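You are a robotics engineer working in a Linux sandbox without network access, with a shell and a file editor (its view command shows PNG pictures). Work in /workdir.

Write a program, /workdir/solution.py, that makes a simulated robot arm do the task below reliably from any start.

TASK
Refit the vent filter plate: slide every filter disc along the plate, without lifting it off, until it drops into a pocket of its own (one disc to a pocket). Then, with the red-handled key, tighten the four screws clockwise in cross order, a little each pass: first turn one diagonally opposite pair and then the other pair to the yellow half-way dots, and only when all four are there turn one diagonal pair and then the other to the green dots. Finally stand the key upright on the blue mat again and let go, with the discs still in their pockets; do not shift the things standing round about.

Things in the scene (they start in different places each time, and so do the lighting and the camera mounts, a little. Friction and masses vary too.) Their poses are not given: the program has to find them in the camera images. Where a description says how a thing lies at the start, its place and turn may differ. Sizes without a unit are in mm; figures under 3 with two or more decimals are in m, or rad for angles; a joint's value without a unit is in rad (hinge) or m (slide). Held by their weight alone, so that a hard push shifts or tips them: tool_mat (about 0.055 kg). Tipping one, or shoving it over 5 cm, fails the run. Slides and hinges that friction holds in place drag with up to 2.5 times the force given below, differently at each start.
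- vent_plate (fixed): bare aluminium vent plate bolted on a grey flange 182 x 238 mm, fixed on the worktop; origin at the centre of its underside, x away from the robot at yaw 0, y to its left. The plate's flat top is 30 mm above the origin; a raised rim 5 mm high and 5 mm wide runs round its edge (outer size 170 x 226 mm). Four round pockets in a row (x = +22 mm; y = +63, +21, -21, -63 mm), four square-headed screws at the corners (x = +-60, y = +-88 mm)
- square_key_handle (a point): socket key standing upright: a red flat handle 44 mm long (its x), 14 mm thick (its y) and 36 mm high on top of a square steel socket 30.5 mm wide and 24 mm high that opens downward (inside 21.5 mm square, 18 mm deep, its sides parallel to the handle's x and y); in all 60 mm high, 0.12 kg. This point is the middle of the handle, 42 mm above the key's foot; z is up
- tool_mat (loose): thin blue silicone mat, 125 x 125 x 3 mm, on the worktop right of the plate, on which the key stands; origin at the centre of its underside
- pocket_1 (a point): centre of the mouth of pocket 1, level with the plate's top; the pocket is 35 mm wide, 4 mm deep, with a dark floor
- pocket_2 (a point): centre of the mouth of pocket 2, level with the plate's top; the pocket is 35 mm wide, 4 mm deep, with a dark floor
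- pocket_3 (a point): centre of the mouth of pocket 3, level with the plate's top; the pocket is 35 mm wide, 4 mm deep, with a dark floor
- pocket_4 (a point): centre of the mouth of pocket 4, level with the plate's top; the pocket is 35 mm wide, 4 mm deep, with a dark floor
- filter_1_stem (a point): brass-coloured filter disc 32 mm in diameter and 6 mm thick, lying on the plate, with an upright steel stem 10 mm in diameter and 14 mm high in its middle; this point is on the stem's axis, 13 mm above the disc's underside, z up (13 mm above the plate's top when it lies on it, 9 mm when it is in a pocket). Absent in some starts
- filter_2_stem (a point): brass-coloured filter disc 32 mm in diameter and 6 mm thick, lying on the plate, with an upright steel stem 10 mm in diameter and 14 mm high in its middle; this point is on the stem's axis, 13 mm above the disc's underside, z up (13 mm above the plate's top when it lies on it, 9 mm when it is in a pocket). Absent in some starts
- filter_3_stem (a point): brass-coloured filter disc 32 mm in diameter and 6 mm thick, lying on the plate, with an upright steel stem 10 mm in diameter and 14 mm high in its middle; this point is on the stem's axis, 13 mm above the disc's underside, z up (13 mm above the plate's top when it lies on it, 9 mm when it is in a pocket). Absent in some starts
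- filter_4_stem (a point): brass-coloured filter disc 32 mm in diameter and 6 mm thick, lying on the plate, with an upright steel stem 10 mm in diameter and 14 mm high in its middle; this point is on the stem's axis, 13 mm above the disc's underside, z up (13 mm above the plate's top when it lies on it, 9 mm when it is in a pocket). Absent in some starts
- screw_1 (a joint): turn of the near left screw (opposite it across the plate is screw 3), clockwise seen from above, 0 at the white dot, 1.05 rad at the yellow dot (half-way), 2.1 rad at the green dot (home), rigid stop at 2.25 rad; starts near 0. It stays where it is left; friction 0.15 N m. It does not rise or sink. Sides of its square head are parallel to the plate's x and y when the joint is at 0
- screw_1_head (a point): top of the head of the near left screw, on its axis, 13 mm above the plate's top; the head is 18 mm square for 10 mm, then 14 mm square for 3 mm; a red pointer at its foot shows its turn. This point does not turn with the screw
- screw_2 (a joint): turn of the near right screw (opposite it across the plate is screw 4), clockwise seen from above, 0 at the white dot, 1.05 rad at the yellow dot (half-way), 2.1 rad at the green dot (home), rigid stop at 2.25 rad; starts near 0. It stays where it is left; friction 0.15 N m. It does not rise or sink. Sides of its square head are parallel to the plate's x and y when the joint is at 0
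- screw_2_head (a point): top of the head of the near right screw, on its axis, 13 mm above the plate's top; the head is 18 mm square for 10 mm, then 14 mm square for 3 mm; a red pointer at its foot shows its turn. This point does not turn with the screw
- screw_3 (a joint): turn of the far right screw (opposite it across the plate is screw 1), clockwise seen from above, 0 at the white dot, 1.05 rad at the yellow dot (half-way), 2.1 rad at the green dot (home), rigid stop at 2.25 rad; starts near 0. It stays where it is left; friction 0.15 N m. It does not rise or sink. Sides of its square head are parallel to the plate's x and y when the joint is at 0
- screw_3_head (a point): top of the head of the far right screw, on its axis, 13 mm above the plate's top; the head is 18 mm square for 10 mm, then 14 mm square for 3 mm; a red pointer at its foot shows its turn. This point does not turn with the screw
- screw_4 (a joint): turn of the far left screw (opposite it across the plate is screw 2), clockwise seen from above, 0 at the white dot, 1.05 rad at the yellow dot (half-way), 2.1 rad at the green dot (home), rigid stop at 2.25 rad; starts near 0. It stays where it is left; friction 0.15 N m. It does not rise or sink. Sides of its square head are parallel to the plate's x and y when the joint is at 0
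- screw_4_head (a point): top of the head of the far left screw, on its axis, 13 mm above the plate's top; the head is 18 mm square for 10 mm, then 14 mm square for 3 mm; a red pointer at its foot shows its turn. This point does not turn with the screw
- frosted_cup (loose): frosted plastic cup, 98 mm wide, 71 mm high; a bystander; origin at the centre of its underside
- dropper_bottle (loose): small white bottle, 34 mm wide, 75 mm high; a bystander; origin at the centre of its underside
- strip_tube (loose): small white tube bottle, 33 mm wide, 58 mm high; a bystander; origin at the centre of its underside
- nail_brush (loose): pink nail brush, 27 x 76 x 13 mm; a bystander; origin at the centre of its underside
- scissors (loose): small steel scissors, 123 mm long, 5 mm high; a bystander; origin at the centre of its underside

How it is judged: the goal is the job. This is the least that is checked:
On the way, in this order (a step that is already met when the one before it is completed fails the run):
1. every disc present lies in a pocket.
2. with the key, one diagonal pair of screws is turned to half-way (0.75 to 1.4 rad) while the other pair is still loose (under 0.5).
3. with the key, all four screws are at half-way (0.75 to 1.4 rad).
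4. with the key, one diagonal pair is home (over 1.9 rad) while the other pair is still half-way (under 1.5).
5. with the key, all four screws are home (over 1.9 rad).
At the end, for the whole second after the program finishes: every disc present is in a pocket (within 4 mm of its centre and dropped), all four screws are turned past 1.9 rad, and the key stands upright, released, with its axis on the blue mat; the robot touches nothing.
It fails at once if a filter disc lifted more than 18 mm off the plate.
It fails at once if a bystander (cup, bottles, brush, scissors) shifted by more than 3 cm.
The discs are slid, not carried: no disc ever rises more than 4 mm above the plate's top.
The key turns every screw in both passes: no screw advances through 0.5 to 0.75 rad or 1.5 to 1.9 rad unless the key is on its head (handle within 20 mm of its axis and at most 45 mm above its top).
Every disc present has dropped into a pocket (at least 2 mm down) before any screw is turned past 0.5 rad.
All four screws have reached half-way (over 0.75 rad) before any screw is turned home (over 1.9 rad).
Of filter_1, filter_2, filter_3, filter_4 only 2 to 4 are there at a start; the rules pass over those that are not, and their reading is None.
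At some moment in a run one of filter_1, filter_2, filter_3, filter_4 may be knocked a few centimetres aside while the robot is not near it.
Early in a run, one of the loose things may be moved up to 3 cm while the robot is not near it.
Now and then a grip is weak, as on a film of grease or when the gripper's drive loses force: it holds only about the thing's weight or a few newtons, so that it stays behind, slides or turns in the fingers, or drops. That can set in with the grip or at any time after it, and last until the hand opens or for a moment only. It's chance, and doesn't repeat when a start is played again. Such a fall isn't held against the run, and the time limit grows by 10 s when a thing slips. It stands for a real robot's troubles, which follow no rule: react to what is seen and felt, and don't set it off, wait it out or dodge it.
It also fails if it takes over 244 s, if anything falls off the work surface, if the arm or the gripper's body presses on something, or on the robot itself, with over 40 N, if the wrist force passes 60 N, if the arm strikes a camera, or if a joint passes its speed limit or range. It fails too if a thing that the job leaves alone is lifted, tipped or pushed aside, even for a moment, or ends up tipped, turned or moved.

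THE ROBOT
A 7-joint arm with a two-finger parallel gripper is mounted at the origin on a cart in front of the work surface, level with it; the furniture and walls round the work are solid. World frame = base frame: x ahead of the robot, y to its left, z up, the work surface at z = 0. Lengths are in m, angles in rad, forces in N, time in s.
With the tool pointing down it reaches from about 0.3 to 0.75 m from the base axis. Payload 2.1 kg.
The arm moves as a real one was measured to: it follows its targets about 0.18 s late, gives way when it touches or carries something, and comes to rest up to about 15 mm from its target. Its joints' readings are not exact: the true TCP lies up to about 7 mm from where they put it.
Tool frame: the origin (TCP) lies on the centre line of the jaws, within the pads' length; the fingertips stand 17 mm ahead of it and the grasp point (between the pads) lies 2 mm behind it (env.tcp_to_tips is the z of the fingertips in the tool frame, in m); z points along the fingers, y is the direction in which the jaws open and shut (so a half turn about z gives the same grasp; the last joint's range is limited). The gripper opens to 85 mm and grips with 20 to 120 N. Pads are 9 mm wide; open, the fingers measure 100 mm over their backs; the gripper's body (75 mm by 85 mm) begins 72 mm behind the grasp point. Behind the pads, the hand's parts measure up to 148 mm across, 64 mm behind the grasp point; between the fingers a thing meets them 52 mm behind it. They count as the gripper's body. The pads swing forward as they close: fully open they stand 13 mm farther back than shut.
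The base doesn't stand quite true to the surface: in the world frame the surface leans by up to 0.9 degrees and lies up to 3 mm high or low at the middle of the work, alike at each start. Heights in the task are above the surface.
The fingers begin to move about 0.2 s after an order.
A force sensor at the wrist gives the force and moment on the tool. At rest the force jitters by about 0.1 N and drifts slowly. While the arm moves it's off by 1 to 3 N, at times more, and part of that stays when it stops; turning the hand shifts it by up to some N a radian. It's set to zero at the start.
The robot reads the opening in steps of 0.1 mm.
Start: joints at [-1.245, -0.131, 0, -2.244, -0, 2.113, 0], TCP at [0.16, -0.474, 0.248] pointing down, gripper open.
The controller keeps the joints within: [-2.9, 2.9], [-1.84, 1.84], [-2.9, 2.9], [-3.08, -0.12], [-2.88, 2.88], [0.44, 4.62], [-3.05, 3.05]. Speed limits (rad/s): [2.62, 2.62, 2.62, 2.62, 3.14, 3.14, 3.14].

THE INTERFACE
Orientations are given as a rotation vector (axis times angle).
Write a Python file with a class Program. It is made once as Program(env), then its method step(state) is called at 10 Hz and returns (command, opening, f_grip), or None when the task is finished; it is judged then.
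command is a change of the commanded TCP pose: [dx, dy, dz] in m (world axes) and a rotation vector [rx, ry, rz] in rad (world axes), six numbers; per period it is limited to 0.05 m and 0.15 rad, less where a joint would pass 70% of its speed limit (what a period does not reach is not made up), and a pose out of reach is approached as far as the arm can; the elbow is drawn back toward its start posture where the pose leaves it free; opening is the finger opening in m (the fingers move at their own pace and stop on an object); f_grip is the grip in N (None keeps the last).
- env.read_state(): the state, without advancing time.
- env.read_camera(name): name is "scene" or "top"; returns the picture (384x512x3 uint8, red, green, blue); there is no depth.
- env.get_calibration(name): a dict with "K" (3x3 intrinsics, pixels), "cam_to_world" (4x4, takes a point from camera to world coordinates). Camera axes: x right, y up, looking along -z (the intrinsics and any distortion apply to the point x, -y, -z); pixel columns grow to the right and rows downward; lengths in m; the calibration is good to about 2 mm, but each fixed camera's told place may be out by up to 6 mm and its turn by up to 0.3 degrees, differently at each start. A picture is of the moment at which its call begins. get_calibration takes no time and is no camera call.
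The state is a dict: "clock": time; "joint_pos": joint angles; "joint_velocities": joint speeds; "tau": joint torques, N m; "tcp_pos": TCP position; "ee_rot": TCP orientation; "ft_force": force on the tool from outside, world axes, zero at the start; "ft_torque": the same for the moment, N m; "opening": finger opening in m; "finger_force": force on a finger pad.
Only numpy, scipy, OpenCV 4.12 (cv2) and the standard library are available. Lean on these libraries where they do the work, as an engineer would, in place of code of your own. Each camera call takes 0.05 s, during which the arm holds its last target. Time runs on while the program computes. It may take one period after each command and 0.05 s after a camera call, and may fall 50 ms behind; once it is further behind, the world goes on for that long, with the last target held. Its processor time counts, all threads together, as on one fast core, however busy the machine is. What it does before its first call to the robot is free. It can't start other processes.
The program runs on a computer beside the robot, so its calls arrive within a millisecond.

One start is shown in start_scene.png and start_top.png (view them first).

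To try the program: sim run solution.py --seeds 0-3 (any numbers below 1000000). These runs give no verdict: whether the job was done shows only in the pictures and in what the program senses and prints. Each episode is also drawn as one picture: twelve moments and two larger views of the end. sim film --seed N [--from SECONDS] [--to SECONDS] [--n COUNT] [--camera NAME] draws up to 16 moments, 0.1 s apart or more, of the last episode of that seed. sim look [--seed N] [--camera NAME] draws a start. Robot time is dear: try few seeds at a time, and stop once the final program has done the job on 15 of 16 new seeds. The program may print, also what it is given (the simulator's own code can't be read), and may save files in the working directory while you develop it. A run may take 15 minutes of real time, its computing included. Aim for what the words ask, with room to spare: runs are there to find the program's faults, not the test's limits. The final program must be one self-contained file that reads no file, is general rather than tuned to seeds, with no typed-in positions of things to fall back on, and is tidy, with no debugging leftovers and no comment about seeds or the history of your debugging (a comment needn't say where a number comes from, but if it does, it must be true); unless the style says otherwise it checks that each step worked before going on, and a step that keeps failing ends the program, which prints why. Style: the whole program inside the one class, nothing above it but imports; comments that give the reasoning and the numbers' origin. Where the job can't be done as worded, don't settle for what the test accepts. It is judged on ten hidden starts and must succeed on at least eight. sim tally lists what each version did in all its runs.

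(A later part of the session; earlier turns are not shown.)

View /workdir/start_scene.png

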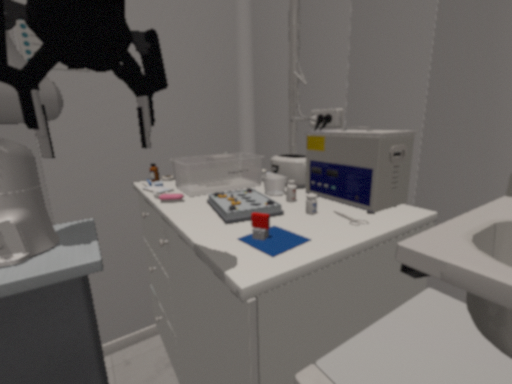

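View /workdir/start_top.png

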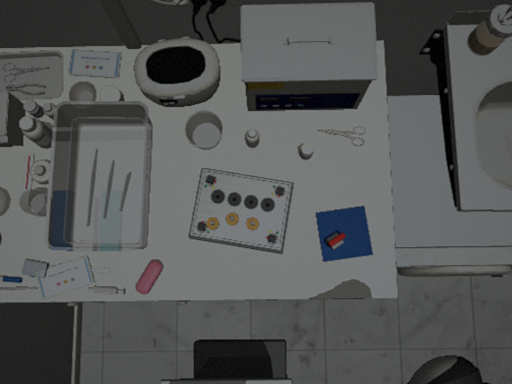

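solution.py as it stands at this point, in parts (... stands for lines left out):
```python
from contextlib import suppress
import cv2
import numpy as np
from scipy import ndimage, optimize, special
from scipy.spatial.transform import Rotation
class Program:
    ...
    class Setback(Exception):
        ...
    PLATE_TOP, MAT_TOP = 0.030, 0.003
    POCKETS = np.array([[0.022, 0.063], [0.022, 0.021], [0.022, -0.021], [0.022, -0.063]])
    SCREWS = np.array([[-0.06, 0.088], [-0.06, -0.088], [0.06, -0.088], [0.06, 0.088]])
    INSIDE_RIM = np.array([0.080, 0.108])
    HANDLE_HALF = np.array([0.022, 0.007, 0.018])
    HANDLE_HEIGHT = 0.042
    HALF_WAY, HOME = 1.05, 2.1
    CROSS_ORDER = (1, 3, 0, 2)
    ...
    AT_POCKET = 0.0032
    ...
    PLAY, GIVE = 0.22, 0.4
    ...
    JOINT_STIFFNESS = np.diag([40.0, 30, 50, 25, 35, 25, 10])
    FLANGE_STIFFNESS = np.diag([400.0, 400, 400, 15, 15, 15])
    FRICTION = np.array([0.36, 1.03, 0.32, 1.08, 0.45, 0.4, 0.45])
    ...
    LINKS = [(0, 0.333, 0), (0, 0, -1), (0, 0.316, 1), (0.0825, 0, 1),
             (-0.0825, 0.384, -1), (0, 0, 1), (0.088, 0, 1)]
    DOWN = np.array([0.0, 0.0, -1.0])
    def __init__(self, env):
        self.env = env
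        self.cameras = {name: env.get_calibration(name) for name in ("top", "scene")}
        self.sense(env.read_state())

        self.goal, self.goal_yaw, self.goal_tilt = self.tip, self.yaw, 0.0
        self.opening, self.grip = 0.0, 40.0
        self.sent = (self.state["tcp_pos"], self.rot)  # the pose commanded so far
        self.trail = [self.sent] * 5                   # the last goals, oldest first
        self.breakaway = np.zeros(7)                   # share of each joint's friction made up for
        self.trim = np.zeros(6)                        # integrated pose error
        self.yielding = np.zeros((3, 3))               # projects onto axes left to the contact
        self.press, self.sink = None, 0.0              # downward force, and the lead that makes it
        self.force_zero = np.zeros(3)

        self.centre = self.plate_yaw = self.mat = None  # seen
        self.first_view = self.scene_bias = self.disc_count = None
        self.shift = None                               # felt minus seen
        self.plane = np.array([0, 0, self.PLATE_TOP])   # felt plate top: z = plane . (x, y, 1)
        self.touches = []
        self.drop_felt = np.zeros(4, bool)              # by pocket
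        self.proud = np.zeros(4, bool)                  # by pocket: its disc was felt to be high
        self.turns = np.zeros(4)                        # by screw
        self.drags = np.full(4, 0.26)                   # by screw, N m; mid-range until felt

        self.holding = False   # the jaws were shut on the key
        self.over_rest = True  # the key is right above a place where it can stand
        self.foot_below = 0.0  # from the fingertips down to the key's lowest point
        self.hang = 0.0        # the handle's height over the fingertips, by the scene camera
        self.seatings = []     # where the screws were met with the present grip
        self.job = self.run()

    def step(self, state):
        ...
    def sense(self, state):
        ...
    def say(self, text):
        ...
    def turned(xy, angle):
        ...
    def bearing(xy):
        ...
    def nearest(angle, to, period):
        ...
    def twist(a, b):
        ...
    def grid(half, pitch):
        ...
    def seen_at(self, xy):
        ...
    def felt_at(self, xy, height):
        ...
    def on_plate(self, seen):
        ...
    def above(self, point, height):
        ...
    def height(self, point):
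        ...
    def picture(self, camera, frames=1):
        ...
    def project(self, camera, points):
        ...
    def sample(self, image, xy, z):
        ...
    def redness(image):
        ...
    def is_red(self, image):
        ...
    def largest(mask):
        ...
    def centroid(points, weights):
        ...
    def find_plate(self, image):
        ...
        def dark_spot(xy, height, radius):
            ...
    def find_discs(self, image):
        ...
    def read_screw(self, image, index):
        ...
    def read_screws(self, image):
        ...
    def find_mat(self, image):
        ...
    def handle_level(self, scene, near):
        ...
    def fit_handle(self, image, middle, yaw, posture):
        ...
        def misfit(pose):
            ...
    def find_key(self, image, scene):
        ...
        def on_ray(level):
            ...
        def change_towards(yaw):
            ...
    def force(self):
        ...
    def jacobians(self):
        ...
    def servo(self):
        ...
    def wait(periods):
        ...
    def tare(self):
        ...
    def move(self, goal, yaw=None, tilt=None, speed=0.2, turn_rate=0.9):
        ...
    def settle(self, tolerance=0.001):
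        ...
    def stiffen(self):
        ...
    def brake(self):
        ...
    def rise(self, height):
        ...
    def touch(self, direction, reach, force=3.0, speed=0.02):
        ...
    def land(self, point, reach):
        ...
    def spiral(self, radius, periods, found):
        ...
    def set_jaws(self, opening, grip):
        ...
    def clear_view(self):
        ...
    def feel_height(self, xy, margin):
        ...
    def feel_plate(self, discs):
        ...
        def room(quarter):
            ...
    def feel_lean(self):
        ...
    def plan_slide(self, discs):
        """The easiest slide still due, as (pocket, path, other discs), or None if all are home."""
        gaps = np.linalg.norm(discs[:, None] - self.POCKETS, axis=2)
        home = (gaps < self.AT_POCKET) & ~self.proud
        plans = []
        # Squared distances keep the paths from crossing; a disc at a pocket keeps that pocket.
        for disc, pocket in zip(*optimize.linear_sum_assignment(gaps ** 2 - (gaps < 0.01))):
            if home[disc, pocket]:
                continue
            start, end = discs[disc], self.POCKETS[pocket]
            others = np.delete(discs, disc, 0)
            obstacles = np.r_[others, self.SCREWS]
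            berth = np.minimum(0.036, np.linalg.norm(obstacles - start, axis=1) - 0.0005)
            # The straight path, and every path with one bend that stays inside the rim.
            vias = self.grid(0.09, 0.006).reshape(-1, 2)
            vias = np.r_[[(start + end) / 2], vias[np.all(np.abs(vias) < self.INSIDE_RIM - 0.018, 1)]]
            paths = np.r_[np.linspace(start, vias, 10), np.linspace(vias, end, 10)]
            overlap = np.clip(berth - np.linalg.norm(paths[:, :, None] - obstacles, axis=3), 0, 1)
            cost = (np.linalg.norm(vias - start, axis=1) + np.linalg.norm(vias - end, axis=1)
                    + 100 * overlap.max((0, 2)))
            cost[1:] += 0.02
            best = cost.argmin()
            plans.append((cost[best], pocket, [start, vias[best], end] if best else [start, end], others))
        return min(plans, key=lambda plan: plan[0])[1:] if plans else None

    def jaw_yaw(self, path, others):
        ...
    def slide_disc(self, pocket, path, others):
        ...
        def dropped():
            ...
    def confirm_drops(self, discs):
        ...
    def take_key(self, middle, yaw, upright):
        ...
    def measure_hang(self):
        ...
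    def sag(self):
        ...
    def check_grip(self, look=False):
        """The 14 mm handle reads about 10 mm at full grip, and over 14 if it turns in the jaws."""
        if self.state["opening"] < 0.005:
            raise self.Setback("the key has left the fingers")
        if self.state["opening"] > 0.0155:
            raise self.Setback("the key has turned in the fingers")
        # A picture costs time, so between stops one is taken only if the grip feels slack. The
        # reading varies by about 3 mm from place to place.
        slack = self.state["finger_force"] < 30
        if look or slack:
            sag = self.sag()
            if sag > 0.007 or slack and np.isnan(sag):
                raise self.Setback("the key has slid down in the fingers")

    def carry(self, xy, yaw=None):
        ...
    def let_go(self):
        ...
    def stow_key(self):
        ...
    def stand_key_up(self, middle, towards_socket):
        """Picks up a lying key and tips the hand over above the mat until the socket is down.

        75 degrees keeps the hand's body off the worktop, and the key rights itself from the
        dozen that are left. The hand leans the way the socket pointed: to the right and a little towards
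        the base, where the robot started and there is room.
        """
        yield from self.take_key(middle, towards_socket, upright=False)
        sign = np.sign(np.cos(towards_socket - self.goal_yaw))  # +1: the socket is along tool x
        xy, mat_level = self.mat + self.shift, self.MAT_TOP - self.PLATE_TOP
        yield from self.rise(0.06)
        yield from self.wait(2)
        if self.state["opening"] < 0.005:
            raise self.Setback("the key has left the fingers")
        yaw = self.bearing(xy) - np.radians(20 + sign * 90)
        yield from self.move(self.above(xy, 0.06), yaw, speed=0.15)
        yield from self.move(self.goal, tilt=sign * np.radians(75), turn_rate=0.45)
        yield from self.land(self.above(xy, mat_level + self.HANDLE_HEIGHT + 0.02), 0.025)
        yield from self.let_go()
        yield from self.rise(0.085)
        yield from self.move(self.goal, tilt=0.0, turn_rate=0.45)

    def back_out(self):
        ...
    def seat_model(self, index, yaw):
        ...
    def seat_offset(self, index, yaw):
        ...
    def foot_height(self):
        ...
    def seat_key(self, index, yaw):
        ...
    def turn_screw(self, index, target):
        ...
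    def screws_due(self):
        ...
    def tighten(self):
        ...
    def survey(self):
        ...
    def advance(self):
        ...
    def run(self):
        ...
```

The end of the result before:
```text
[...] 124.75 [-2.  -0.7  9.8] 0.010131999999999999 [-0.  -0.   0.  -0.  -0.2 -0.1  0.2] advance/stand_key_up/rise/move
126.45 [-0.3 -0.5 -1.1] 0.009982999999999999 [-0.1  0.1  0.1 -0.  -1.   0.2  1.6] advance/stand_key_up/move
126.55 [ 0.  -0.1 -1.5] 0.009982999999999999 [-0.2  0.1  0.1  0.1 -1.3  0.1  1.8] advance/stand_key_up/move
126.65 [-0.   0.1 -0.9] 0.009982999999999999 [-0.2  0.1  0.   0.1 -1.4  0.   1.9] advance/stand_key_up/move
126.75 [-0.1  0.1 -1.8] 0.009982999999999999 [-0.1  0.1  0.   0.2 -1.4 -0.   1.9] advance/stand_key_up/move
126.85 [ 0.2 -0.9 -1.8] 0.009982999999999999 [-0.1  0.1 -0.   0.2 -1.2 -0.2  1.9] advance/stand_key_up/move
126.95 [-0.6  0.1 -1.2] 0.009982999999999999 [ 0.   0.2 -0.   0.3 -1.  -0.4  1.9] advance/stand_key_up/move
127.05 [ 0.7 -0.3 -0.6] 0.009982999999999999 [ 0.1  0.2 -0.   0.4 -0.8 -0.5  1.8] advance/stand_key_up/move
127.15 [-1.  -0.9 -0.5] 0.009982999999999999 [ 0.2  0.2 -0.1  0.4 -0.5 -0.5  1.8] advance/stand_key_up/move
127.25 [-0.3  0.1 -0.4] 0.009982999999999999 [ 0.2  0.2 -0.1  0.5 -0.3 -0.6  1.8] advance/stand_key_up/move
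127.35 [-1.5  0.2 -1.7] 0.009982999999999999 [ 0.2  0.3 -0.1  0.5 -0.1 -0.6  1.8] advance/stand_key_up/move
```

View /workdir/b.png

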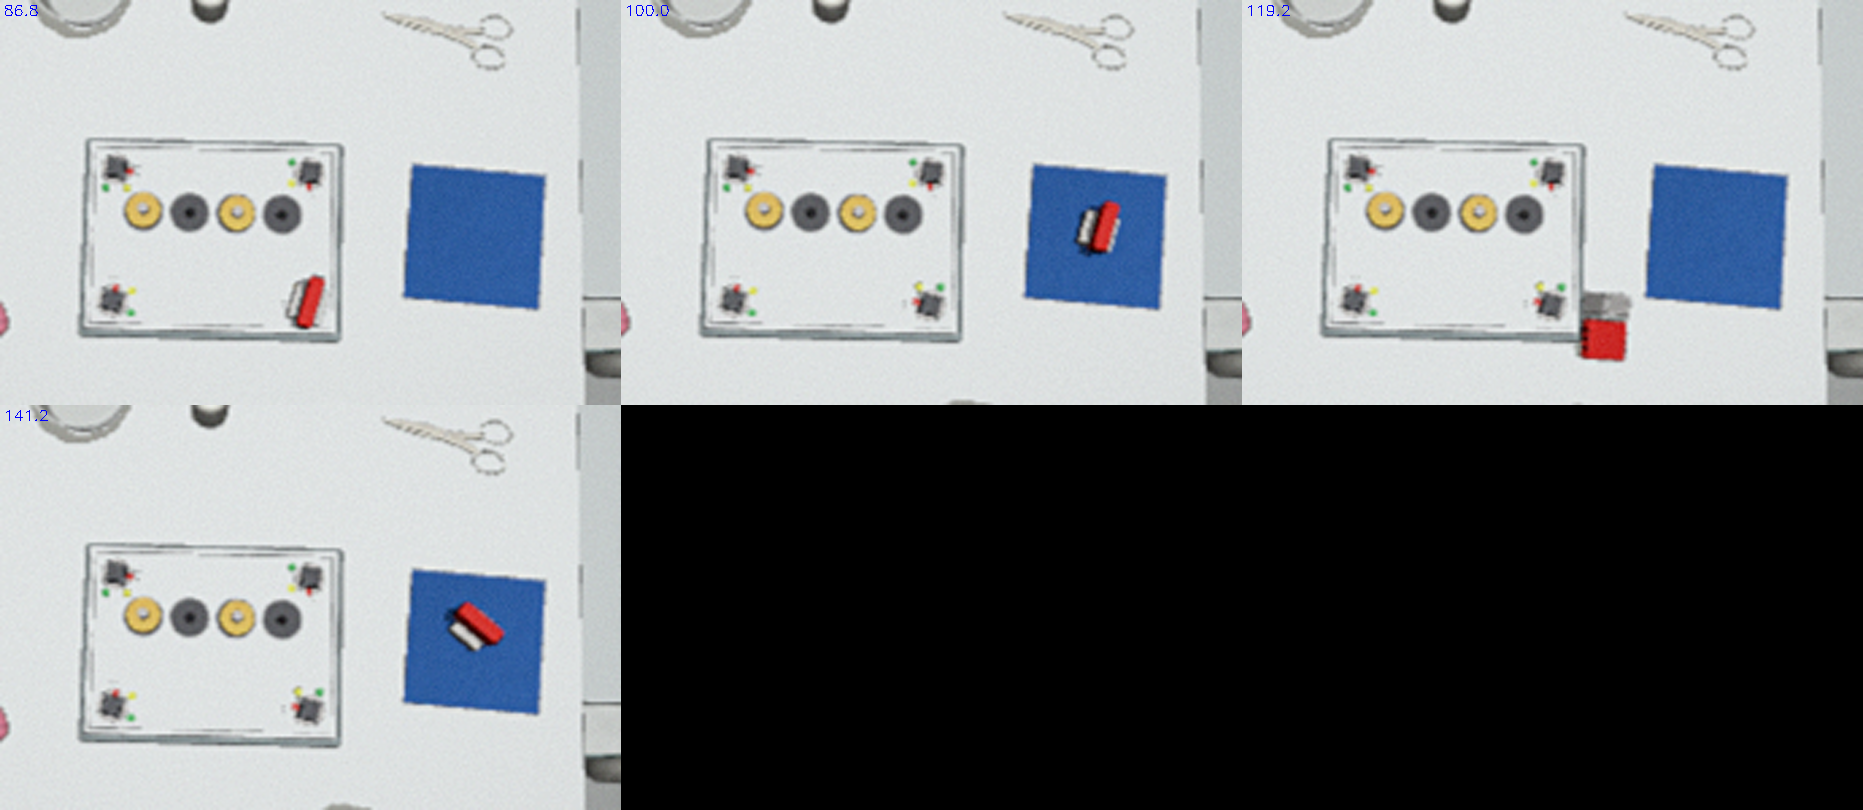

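```bash
cd /workdir; cat > ed5.py <<'E'
s=open('solution.py').read()
def rep(a,b):
    global s
    assert s.count(a)==1,(a,s.count(a)); s=s.replace(a,b)
rep("self.above(xy, 0.06), yaw, speed=0.15)","self.above(xy, 0.06), yaw, speed=0.15, turn_rate=0.7)")
rep('''        dozen that are left. The hand leans the way the socket pointed: to the right and a little towards
        the base, where''','''        dozen that are left. The hand leans the way the socket pointed: to the right and a little
        towards the base, where''')
rep('''            plans.append((cost[best], pocket, [start, vias[best], end] if best else [start, end], others))
''','''            path = [start, vias[best], end] if best else [start, end]
            plans.append((cost[best], pocket, path, others))
''')
rep("varies by about 3 mm","varies by up to 4 mm")
rep("self.hang = 0.0        #","self.hang = np.nan     #")
open('solution.py','w').write(s)
E
python3 ed5.py
cat > fin.sh <<'E'
for s in "$@"; do sim run solution.py --seeds $s > data/f_$s.txt 2>&1 & sleep 2; done; wait
for s in "$@"; do grep -v "turned to" data/f_$s.txt; done
E
bash fin.sh 300 301 302 303; bash fin.sh 304 305 306 307
```

```text
seed 300: ran (149.25 s, 0.05 s of it while the program computed)
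  peaks (forces smoothed over 0.04 s; joint_speed as a share of its limit): {'wrist_N': 7.89, 'joint_speed': 0.51}
  printed:
      10.8 s  plate felt [ 4.2 -1.3] mm from where it is seen
      21.8 s  disc dropped into pocket 1
      33.0 s  disc dropped into pocket 3
      44.9 s  disc dropped into pocket 2
      56.2 s  disc dropped into pocket 4
      59.4 s  pointers: -0.00, 0.13, 0.04, -0.01
     107.9 s  pointers: 1.01, 1.04, 0.99, 1.04
     141.7 s  pointers: 2.11, 2.07, 2.10, 2.10
     147.8 s  pointers: 2.10, 2.06, 2.09, 2.10
     147.8 s  done: discs in their pockets, screws home, key upright on the mat
seed 300 drawn, picture: /workdir/pics/film_52_300.png
1 run
seed 301: ran (150.26 s, 0.06 s of it while the program computed)
  peaks (forces smoothed over 0.04 s; joint_speed as a share of its limit): {'wrist_N': 7.58, 'joint_speed': 0.44}
  printed:
      11.3 s  plate felt [4.9 5. ] mm from where it is seen
      22.2 s  disc dropped into pocket 1
      33.5 s  disc dropped into pocket 2
      44.9 s  disc dropped into pocket 4
      56.3 s  disc dropped into pocket 3
      59.6 s  pointers: 0.07, -0.02, 0.10, 0.06
     108.3 s  pointers: 1.09, hidden, 0.92, 1.09
     142.1 s  pointers: 2.16, hidden, 2.04, 2.01
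     148.8 s  pointers: 2.17, 2.16, 2.04, 2.02
     148.8 s  done: discs in their pockets, screws home, key upright on the mat
seed 301 drawn, picture: /workdir/pics/film_53_301.png
1 run
seed 302: ran (152.47 s, 0.07 s of it while the program computed)
  peaks (forces smoothed over 0.04 s; joint_speed as a share of its limit): {'wrist_N': 6.39, 'joint_speed': 0.38}
  printed:
      10.6 s  plate felt [-5.   0.1] mm from where it is seen
      21.6 s  disc dropped into pocket 4
      33.0 s  disc dropped into pocket 3
      45.2 s  disc dropped into pocket 1
      57.0 s  disc dropped into pocket 2
      60.4 s  pointers: 0.21, 0.13, 0.10, 0.14
     112.5 s  pointers: 1.11, 0.97, 1.06, 1.06
     145.1 s  pointers: 2.10, 2.06, 2.12, 2.04
     151.0 s  pointers: 2.10, 2.06, 2.11, 2.05
     151.0 s  done: discs in their pockets, screws home, key upright on the mat
seed 302 drawn, picture: /workdir/pics/film_54_302.png
1 run
seed 303: ran (149.45 s, 0.05 s of it while the program computed)
  peaks (forces smoothed over 0.04 s; joint_speed as a share of its limit): {'wrist_N': 7.72, 'joint_speed': 0.46}
  printed:
      10.5 s  plate felt [-4.5 -1.1] mm from where it is seen
      21.2 s  disc dropped into pocket 1
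      33.2 s  disc dropped into pocket 2
      44.9 s  disc dropped into pocket 4
      56.3 s  disc dropped into pocket 3
      59.6 s  pointers: 0.07, 0.10, 0.13, 0.22
     107.9 s  pointers: 1.10, 0.98, 0.98, 1.11
     141.5 s  pointers: 2.11, hidden, 2.10, 2.07
     148.0 s  pointers: 2.12, 2.13, 2.10, 2.07
     148.0 s  done: discs in their pockets, screws home, key upright on the mat
seed 303 drawn, picture: /workdir/pics/film_55_303.png
1 run
seed 304: ran (160.25 s, 0.05 s of it while the program computed)
  peaks (forces smoothed over 0.04 s; joint_speed as a share of its limit): {'wrist_N': 6.07, 'joint_speed': 0.47}
  printed:
      11.6 s  plate felt [  3.1 -10.4] mm from where it is seen
      22.8 s  disc dropped into pocket 4
      34.2 s  disc dropped into pocket 1
      46.2 s  disc dropped into pocket 2
      58.2 s  disc dropped into pocket 3
      61.6 s  pointers: -0.00, -0.06, 0.02, 0.06
      75.7 s  setback: the key has left the fingers
      79.0 s  pointers: -0.01, -0.06, 0.01, 0.05
     120.5 s  pointers: 1.07, 0.93, 0.97, 1.00
     152.7 s  pointers: 2.11, 2.07, 2.08, 2.08
     158.8 s  pointers: 2.11, 2.07, 2.08, 2.08
     158.8 s  done: discs in their pockets, screws home, key upright on the mat
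seed 304 drawn, picture: /workdir/pics/film_56_304.png
1 run
seed 305: ran (136.45 s)
  peaks (forces smoothed over 0.04 s; joint_speed as a share of its limit): {'wrist_N': 8.88, 'joint_speed': 0.53}
  printed:
      11.2 s  plate felt [ 1.7 -7.8] mm from where it is seen
      19.0 s  setback: the stem is not between the fingers
      31.1 s  disc dropped into pocket 1
      43.0 s  disc dropped into pocket 4
      46.1 s  pointers: 0.06, 0.01, 0.15, 0.19
      94.9 s  pointers: 1.08, 0.98, 1.03, 1.03
     128.9 s  pointers: 2.11, 2.08, 2.06, 2.09
     135.0 s  pointers: 2.11, 2.07, 2.06, 2.09
     135.0 s  done: discs in their pockets, screws home, key upright on the mat
seed 305 drawn, picture: /workdir/pics/film_57_305.png
1 run
seed 306: ran (132.57 s, 0.07 s of it while the program computed)
  peaks (forces smoothed over 0.04 s; joint_speed as a share of its limit): {'wrist_N': 6.73, 'joint_speed': 0.39}
  printed:
      11.2 s  plate felt [ 0.2 -4.9] mm from where it is seen
      22.5 s  disc dropped into pocket 2
      34.1 s  disc dropped into pocket 4
      37.4 s  pointers: 0.21, 0.04, 0.02, 0.18
      89.4 s  pointers: 1.08, 0.98, 1.01, 1.03
     124.6 s  pointers: 2.11, hidden, 2.06, 2.09
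     131.1 s  pointers: 2.11, 2.05, 2.06, 2.09
     131.1 s  done: discs in their pockets, screws home, key upright on the mat
seed 306 drawn, picture: /workdir/pics/film_58_306.png
1 run
seed 307: ran (127.67 s, 0.07 s of it while the program computed)
  peaks (forces smoothed over 0.04 s; joint_speed as a share of its limit): {'wrist_N': 8.14, 'joint_speed': 0.47}
  printed:
      11.3 s  plate felt [ 0.8 -9.3] mm from where it is seen
      22.3 s  disc dropped into pocket 3
      33.9 s  disc dropped into pocket 2
      37.2 s  pointers: 0.21, 0.19, 0.05, 0.10
      86.1 s  pointers: 0.98, 1.00, 1.11, 0.99
     120.0 s  pointers: 2.08, hidden, 2.09, 2.14
     126.2 s  pointers: 2.08, 2.07, 2.10, 2.14
     126.2 s  done: discs in their pockets, screws home, key upright on the mat
seed 307 drawn, picture: /workdir/pics/film_59_307.png
1 run
```

```bash
cd /workdir; bash fin.sh 308 309 310 311; bash fin.sh 312 313 314 315
```

```bash
cd /workdir; f=$(sim film --seed 305 --from 14 --to 25 --n 4 --camera top | awk '{print $2}'); cp $f d.png
```

View /workdir/d.png

```text
seed 308: ran (195.25 s)
  peaks (forces smoothed over 0.04 s; joint_speed as a share of its limit): {'wrist_N': 8.93, 'joint_speed': 0.45}
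  printed:
      11.2 s  plate felt [ 5.7 -1.3] mm from where it is seen
      21.2 s  disc dropped into pocket 3
      32.5 s  disc dropped into pocket 1
      43.8 s  disc dropped into pocket 4
      55.4 s  disc dropped into pocket 2
      58.6 s  pointers: 0.16, 0.06, 0.06, 0.01
     115.8 s  pointers: 1.02, hidden, 1.01, 1.02
     143.8 s  setback: the key does not go onto screw 4
     153.1 s  pointers: 1.02, 2.11, 1.01, 1.02
     187.6 s  pointers: 2.10, hidden, 2.14, 2.11
     193.8 s  pointers: 2.10, 2.11, 2.14, 2.11
     193.8 s  done: discs in their pockets, screws home, key upright on the mat
seed 308 drawn, picture: /workdir/pics/film_60_308.png
1 run
seed 309: ran (137.7 s)
  peaks (forces smoothed over 0.04 s; joint_speed as a share of its limit): {'wrist_N': 7.2, 'joint_speed': 0.47}
  printed:
      10.2 s  plate felt [-8.6  1.6] mm from where it is seen
      21.5 s  disc dropped into pocket 4
      33.0 s  disc dropped into pocket 1
      44.9 s  disc dropped into pocket 2
      48.3 s  pointers: -0.00, 0.13, 0.12, 0.18
      97.8 s  pointers: 1.03, 0.94, 0.98, 1.03
     130.2 s  pointers: 2.05, 2.06, 2.01, 2.06
     136.2 s  pointers: 2.06, 2.06, 2.01, 2.06
     136.2 s  done: discs in their pockets, screws home, key upright on the mat
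seed 309 drawn, picture: /workdir/pics/film_61_309.png
1 run
seed 310: ran (146.95 s, 0.05 s of it while the program computed)
  peaks (forces smoothed over 0.04 s; joint_speed as a share of its limit): {'wrist_N': 8.72, 'joint_speed': 0.48}
  printed:
      11.2 s  plate felt [ 1.3 -2.5] mm from where it is seen
      21.9 s  disc dropped into pocket 2
      32.9 s  disc dropped into pocket 4
      44.2 s  disc dropped into pocket 1
      56.1 s  disc dropped into pocket 3
      59.3 s  pointers: 0.05, 0.11, 0.07, 0.18
     108.2 s  pointers: 0.98, hidden, 1.10, 1.08
     139.1 s  pointers: 2.11, hidden, 2.14, 2.15
     145.5 s  pointers: 2.11, 2.09, 2.11, 2.15
     145.5 s  done: discs in their pockets, screws home, key upright on the mat
seed 310 drawn, picture: /workdir/pics/film_62_310.png
1 run
seed 311: ran (127.67 s, 0.07 s of it while the program computed)
  peaks (forces smoothed over 0.04 s; joint_speed as a share of its limit): {'wrist_N': 6.72, 'joint_speed': 0.47}
  printed:
      10.6 s  plate felt [-5.3 -5.1] mm from where it is seen
      21.4 s  disc dropped into pocket 3
      33.0 s  disc dropped into pocket 2
      36.4 s  pointers: -0.03, 0.08, 0.18, -0.00
      86.6 s  pointers: 1.03, hidden, 0.97, 1.05
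     119.9 s  pointers: 2.13, hidden, 2.03, 2.13
     126.2 s  pointers: 2.14, 2.10, 2.04, 2.12
     126.2 s  done: discs in their pockets, screws home, key upright on the mat
seed 311 drawn, picture: /workdir/pics/film_63_311.png
1 run
seed 312: ran (138.65 s)
  peaks (forces smoothed over 0.04 s; joint_speed as a share of its limit): {'wrist_N': 6.1, 'joint_speed': 0.4}
  printed:
      10.8 s  plate felt [ 7.3 -0.2] mm from where it is seen
      22.1 s  disc dropped into pocket 3
      33.9 s  disc dropped into pocket 1
      46.6 s  disc dropped into pocket 4
      50.0 s  pointers: 0.13, -0.01, 0.14, 0.09
      98.9 s  pointers: 1.02, 1.04, 1.00, 1.05
     131.0 s  pointers: 2.13, 2.09, 2.08, 2.09
     137.2 s  pointers: 2.13, 2.10, 2.08, 2.09
     137.2 s  done: discs in their pockets, screws home, key upright on the mat
seed 312 drawn, picture: /workdir/pics/film_64_312.png
1 run
seed 313: ran (138.41 s, 0.06 s of it while the program computed)
  peaks (forces smoothed over 0.04 s; joint_speed as a share of its limit): {'wrist_N': 6.89, 'joint_speed': 0.49}
  printed:
      11.3 s  plate felt [ -1.  -10.7] mm from where it is seen
      22.1 s  disc dropped into pocket 3
      33.3 s  disc dropped into pocket 1
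      44.9 s  disc dropped into pocket 4
      48.1 s  pointers: 0.10, -0.01, 0.16, 0.06
      97.9 s  pointers: 1.06, 1.04, 1.00, 1.04
     131.0 s  pointers: 2.09, 2.08, 2.08, 2.07
     137.0 s  pointers: 2.09, 2.08, 2.08, 2.07
     137.0 s  done: discs in their pockets, screws home, key upright on the mat
seed 313 drawn, picture: /workdir/pics/film_65_313.png
1 run
seed 314: ran (178.12 s, 0.07 s of it while the program computed)
  peaks (forces smoothed over 0.04 s; joint_speed as a share of its limit): {'wrist_N': 8.75, 'joint_speed': 0.4}
  printed:
      11.3 s  plate felt [ 3.8 -2. ] mm from where it is seen
      22.3 s  disc dropped into pocket 1
      33.5 s  disc dropped into pocket 4
      44.5 s  disc dropped into pocket 2
      56.5 s  disc dropped into pocket 3
      59.8 s  pointers: 0.01, 0.00, 0.01, 0.09
      80.6 s  setback: the key has turned in the fingers
      85.1 s  the key is off the mat
      98.1 s  pointers: 0.01, 0.03, 0.01, 0.09
     138.5 s  pointers: 1.01, 0.94, 0.99, 0.99
     170.4 s  pointers: 2.10, hidden, 2.08, 2.07
     176.7 s  pointers: 2.10, 2.07, 2.08, 2.07
     176.7 s  done: discs in their pockets, screws home, key upright on the mat
seed 314 drawn, picture: /workdir/pics/film_66_314.png
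1 run
seed 315: ran (126.95 s, 0.05 s of it while the program computed)
  peaks (forces smoothed over 0.04 s; joint_speed as a share of its limit): {'wrist_N': 7.74, 'joint_speed': 0.44}
  printed:
      11.3 s  plate felt [7.1 2.3] mm from where it is seen
      21.9 s  disc dropped into pocket 3
      33.3 s  disc dropped into pocket 4
      36.6 s  pointers: 0.09, 0.13, 0.18, 0.18
      86.0 s  pointers: 1.03, hidden, 1.05, 1.08
     119.0 s  pointers: 2.12, hidden, 2.06, 2.11
     125.5 s  pointers: 2.13, 2.10, 2.07, 2.12
     125.5 s  done: discs in their pockets, screws home, key upright on the mat
seed 315 drawn, picture: /workdir/pics/film_67_315.png
1 run
```

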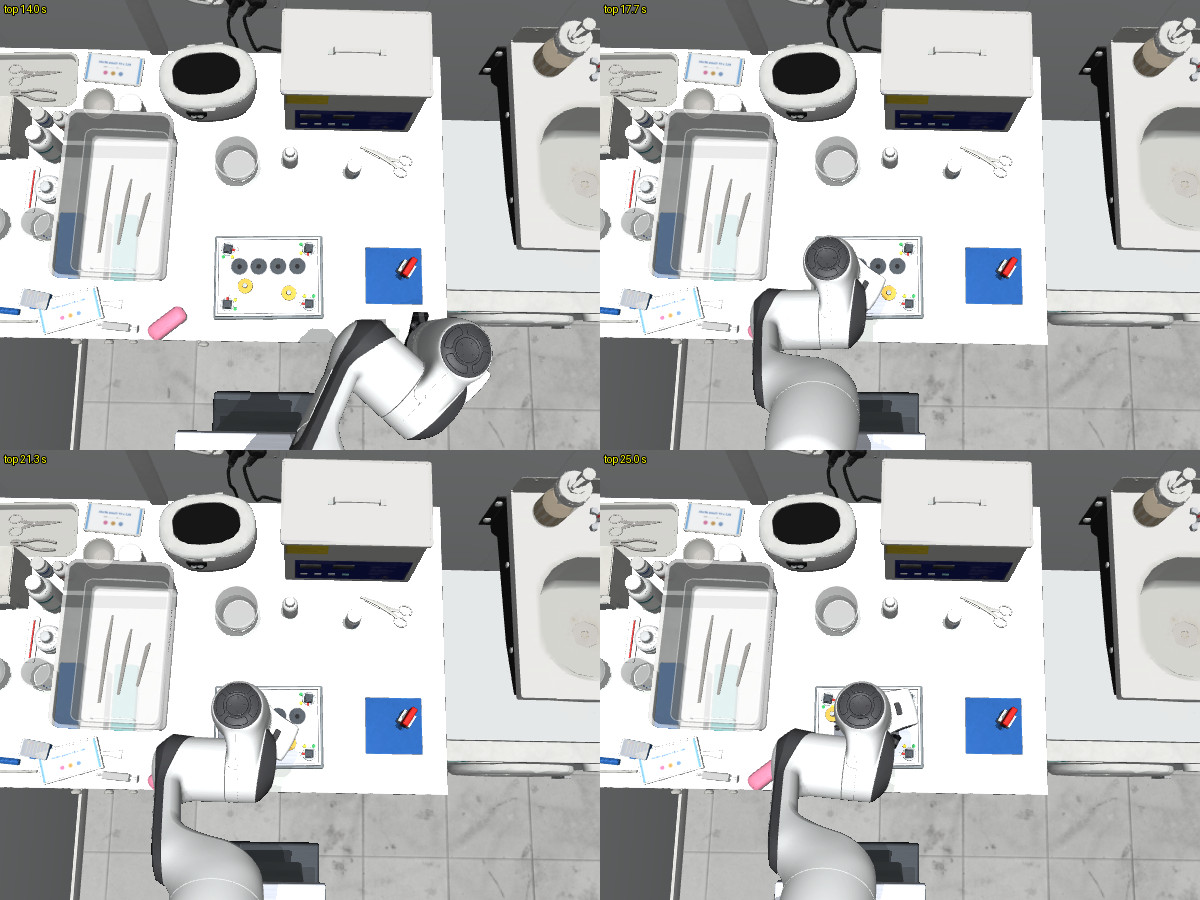

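```bash
cd /workdir; f=$(sim film --seed 305 --from 15.2 --to 16.7 --n 4 --camera top | awk '{print $2}'); cp $f d.png
for s in $(seq 300 315); do f=$(sim film --seed $s --n 2 --camera top | awk '{print $2}'); cp $f data/e_$s.png; done
python3 - <<'E'
import cv2,numpy as np
o=[]
for s in range(300,316):
    im=cv2.imread(f'/workdir/data/e_{s}.png');w=im.shape[1]//2
    a,b=[cv2.resize(x,(600,450))[100:370,130:470] for x in(im[:,:w],im[:,w:])]
    x=np.hstack([a,b]);cv2.putText(x,str(s),(3,18),0,.6,(0,0,255),2);o.append(x)
o+=[o[0]*0]*2
cv2.imwrite('/workdir/c.png',np.vstack([np.hstack(o[i:i+3]) for i in range(0,18,3)]))
E
sim tally solution.py | tail -8; head -8 solution.py; grep -n -i "seed\|debug\|open(" solution.py
```

View /workdir/c.png

View /workdir/d.png

```text
version 15, dev_3.py: 1 runs, on seeds 3; peak wrist force 8 N, highest fall 11 mm, largest shift of a thing to be left alone 0 mm
version 16, dev_1.py: 1 runs, on seeds 1; peak wrist force 20 N, highest fall 37 mm, largest shift of a thing to be left alone 0 mm
version 17, solution.py: 4 runs, on seeds 200-203; peak wrist force 8 N, highest fall 0 mm, largest shift of a thing to be left alone 0 mm
version 18, dev_200.py: 1 runs, on seeds 200; peak wrist force 8 N, highest fall 0 mm, largest shift of a thing to be left alone 0 mm
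version 19, dev_3.py: 1 runs, on seeds 3; peak wrist force 8 N, highest fall 26 mm, largest shift of a thing to be left alone 0 mm
version 20, dev_3.py: 1 runs, on seeds 3; peak wrist force 8 N, highest fall 31 mm, largest shift of a thing to be left alone 0 mm
version 21, dev_200.py: 1 runs, on seeds 200; peak wrist force 27 N, highest fall 32 mm, largest shift of a thing to be left alone 0 mm
version 22, solution.py as it stands: 16 runs, on seeds 300-315; peak wrist force 9 N, highest fall 0 mm, largest shift of a thing to be left alone 0 mm
from contextlib import suppress

import cv2
import numpy as np
from scipy import ndimage, optimize, special
from scipy.spatial.transform import Rotation
```

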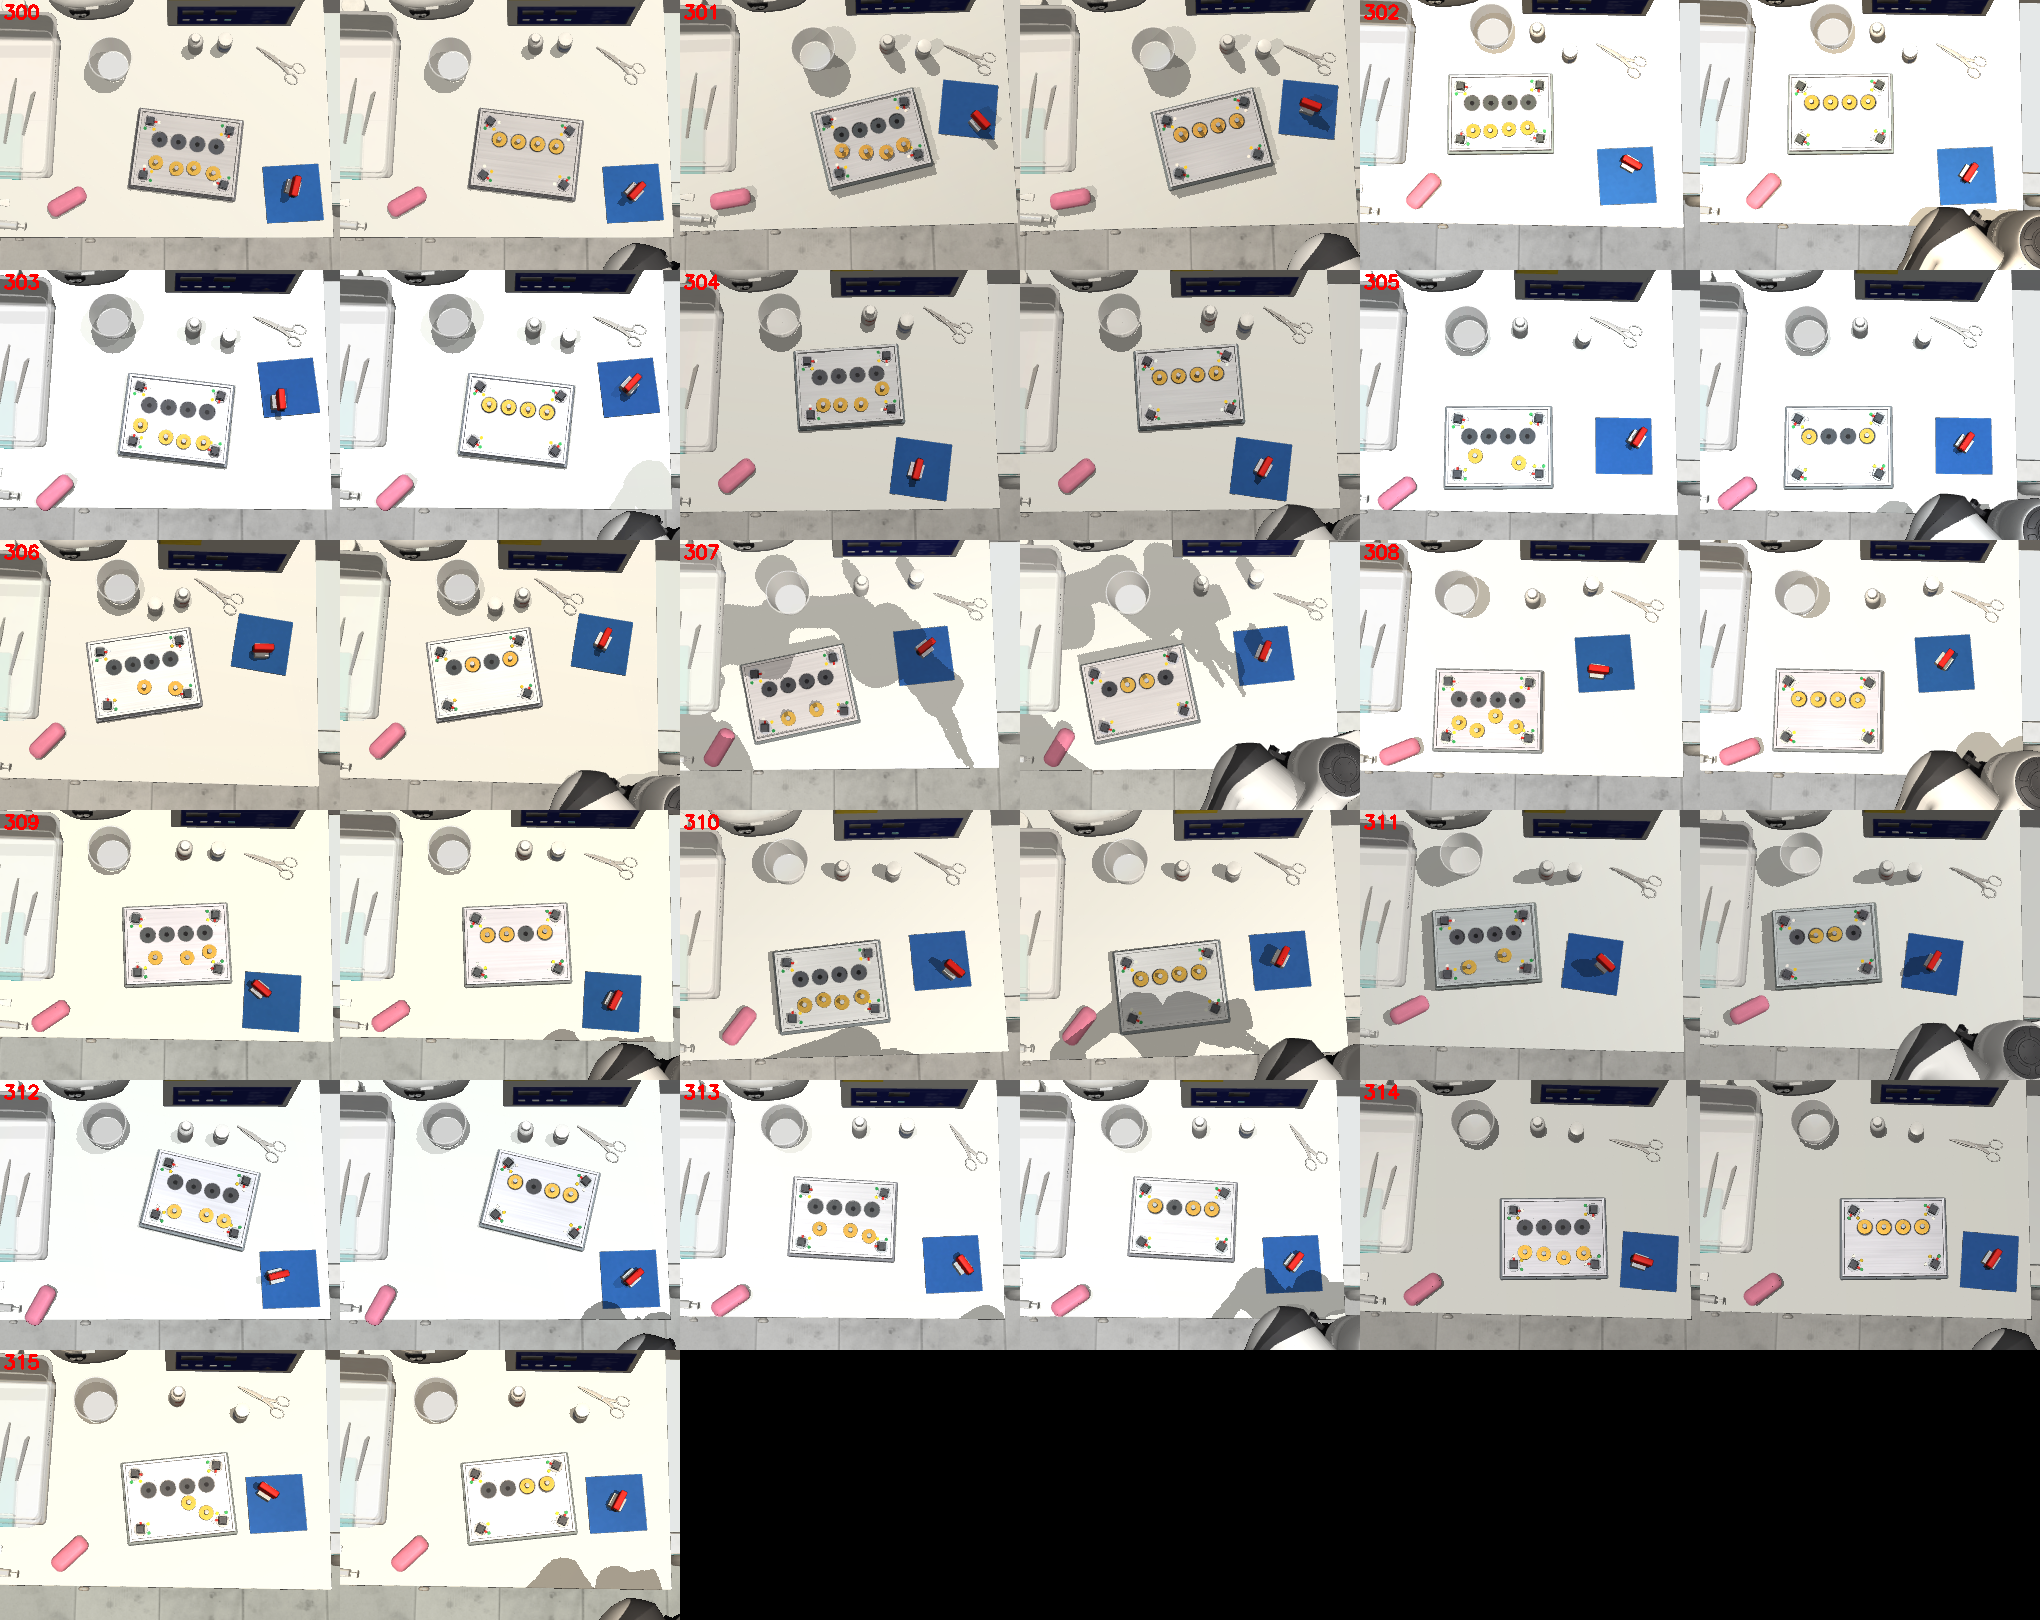

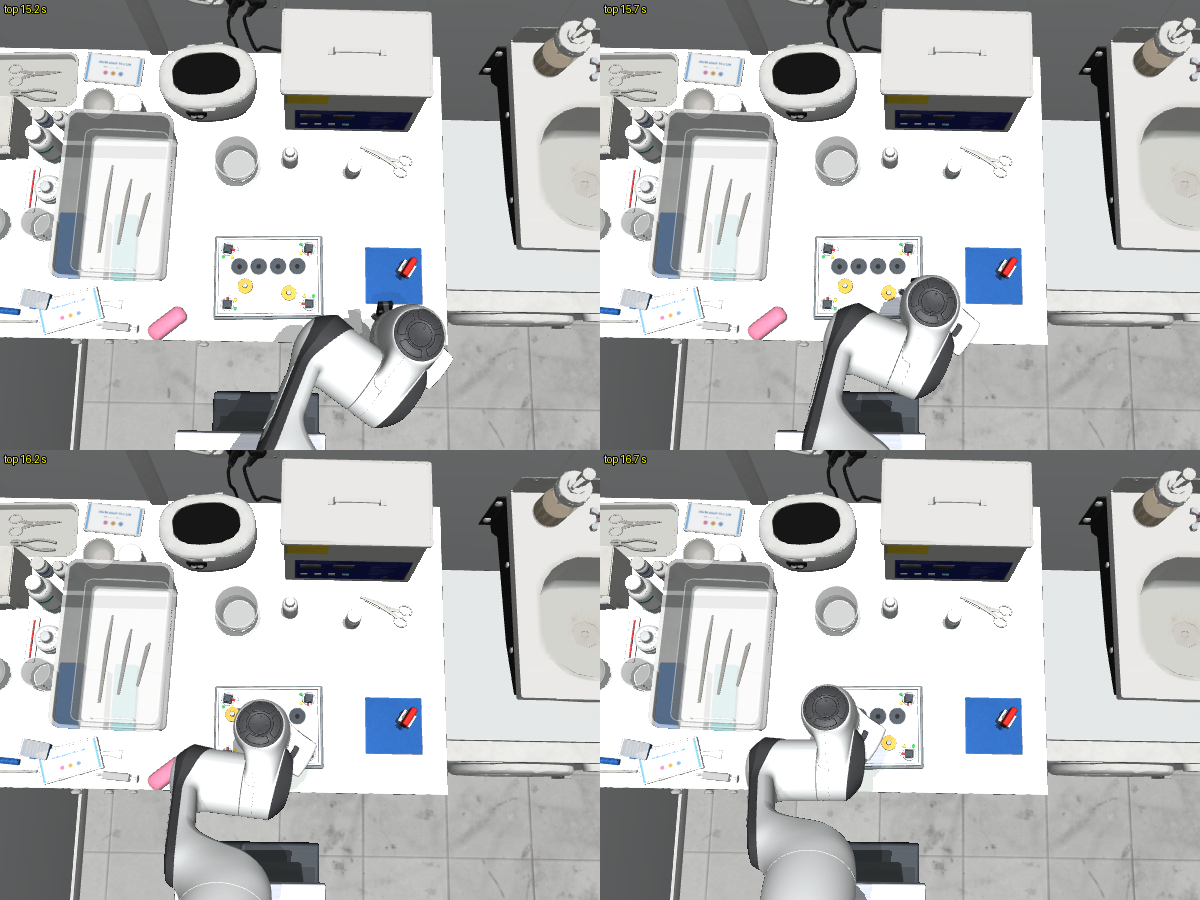

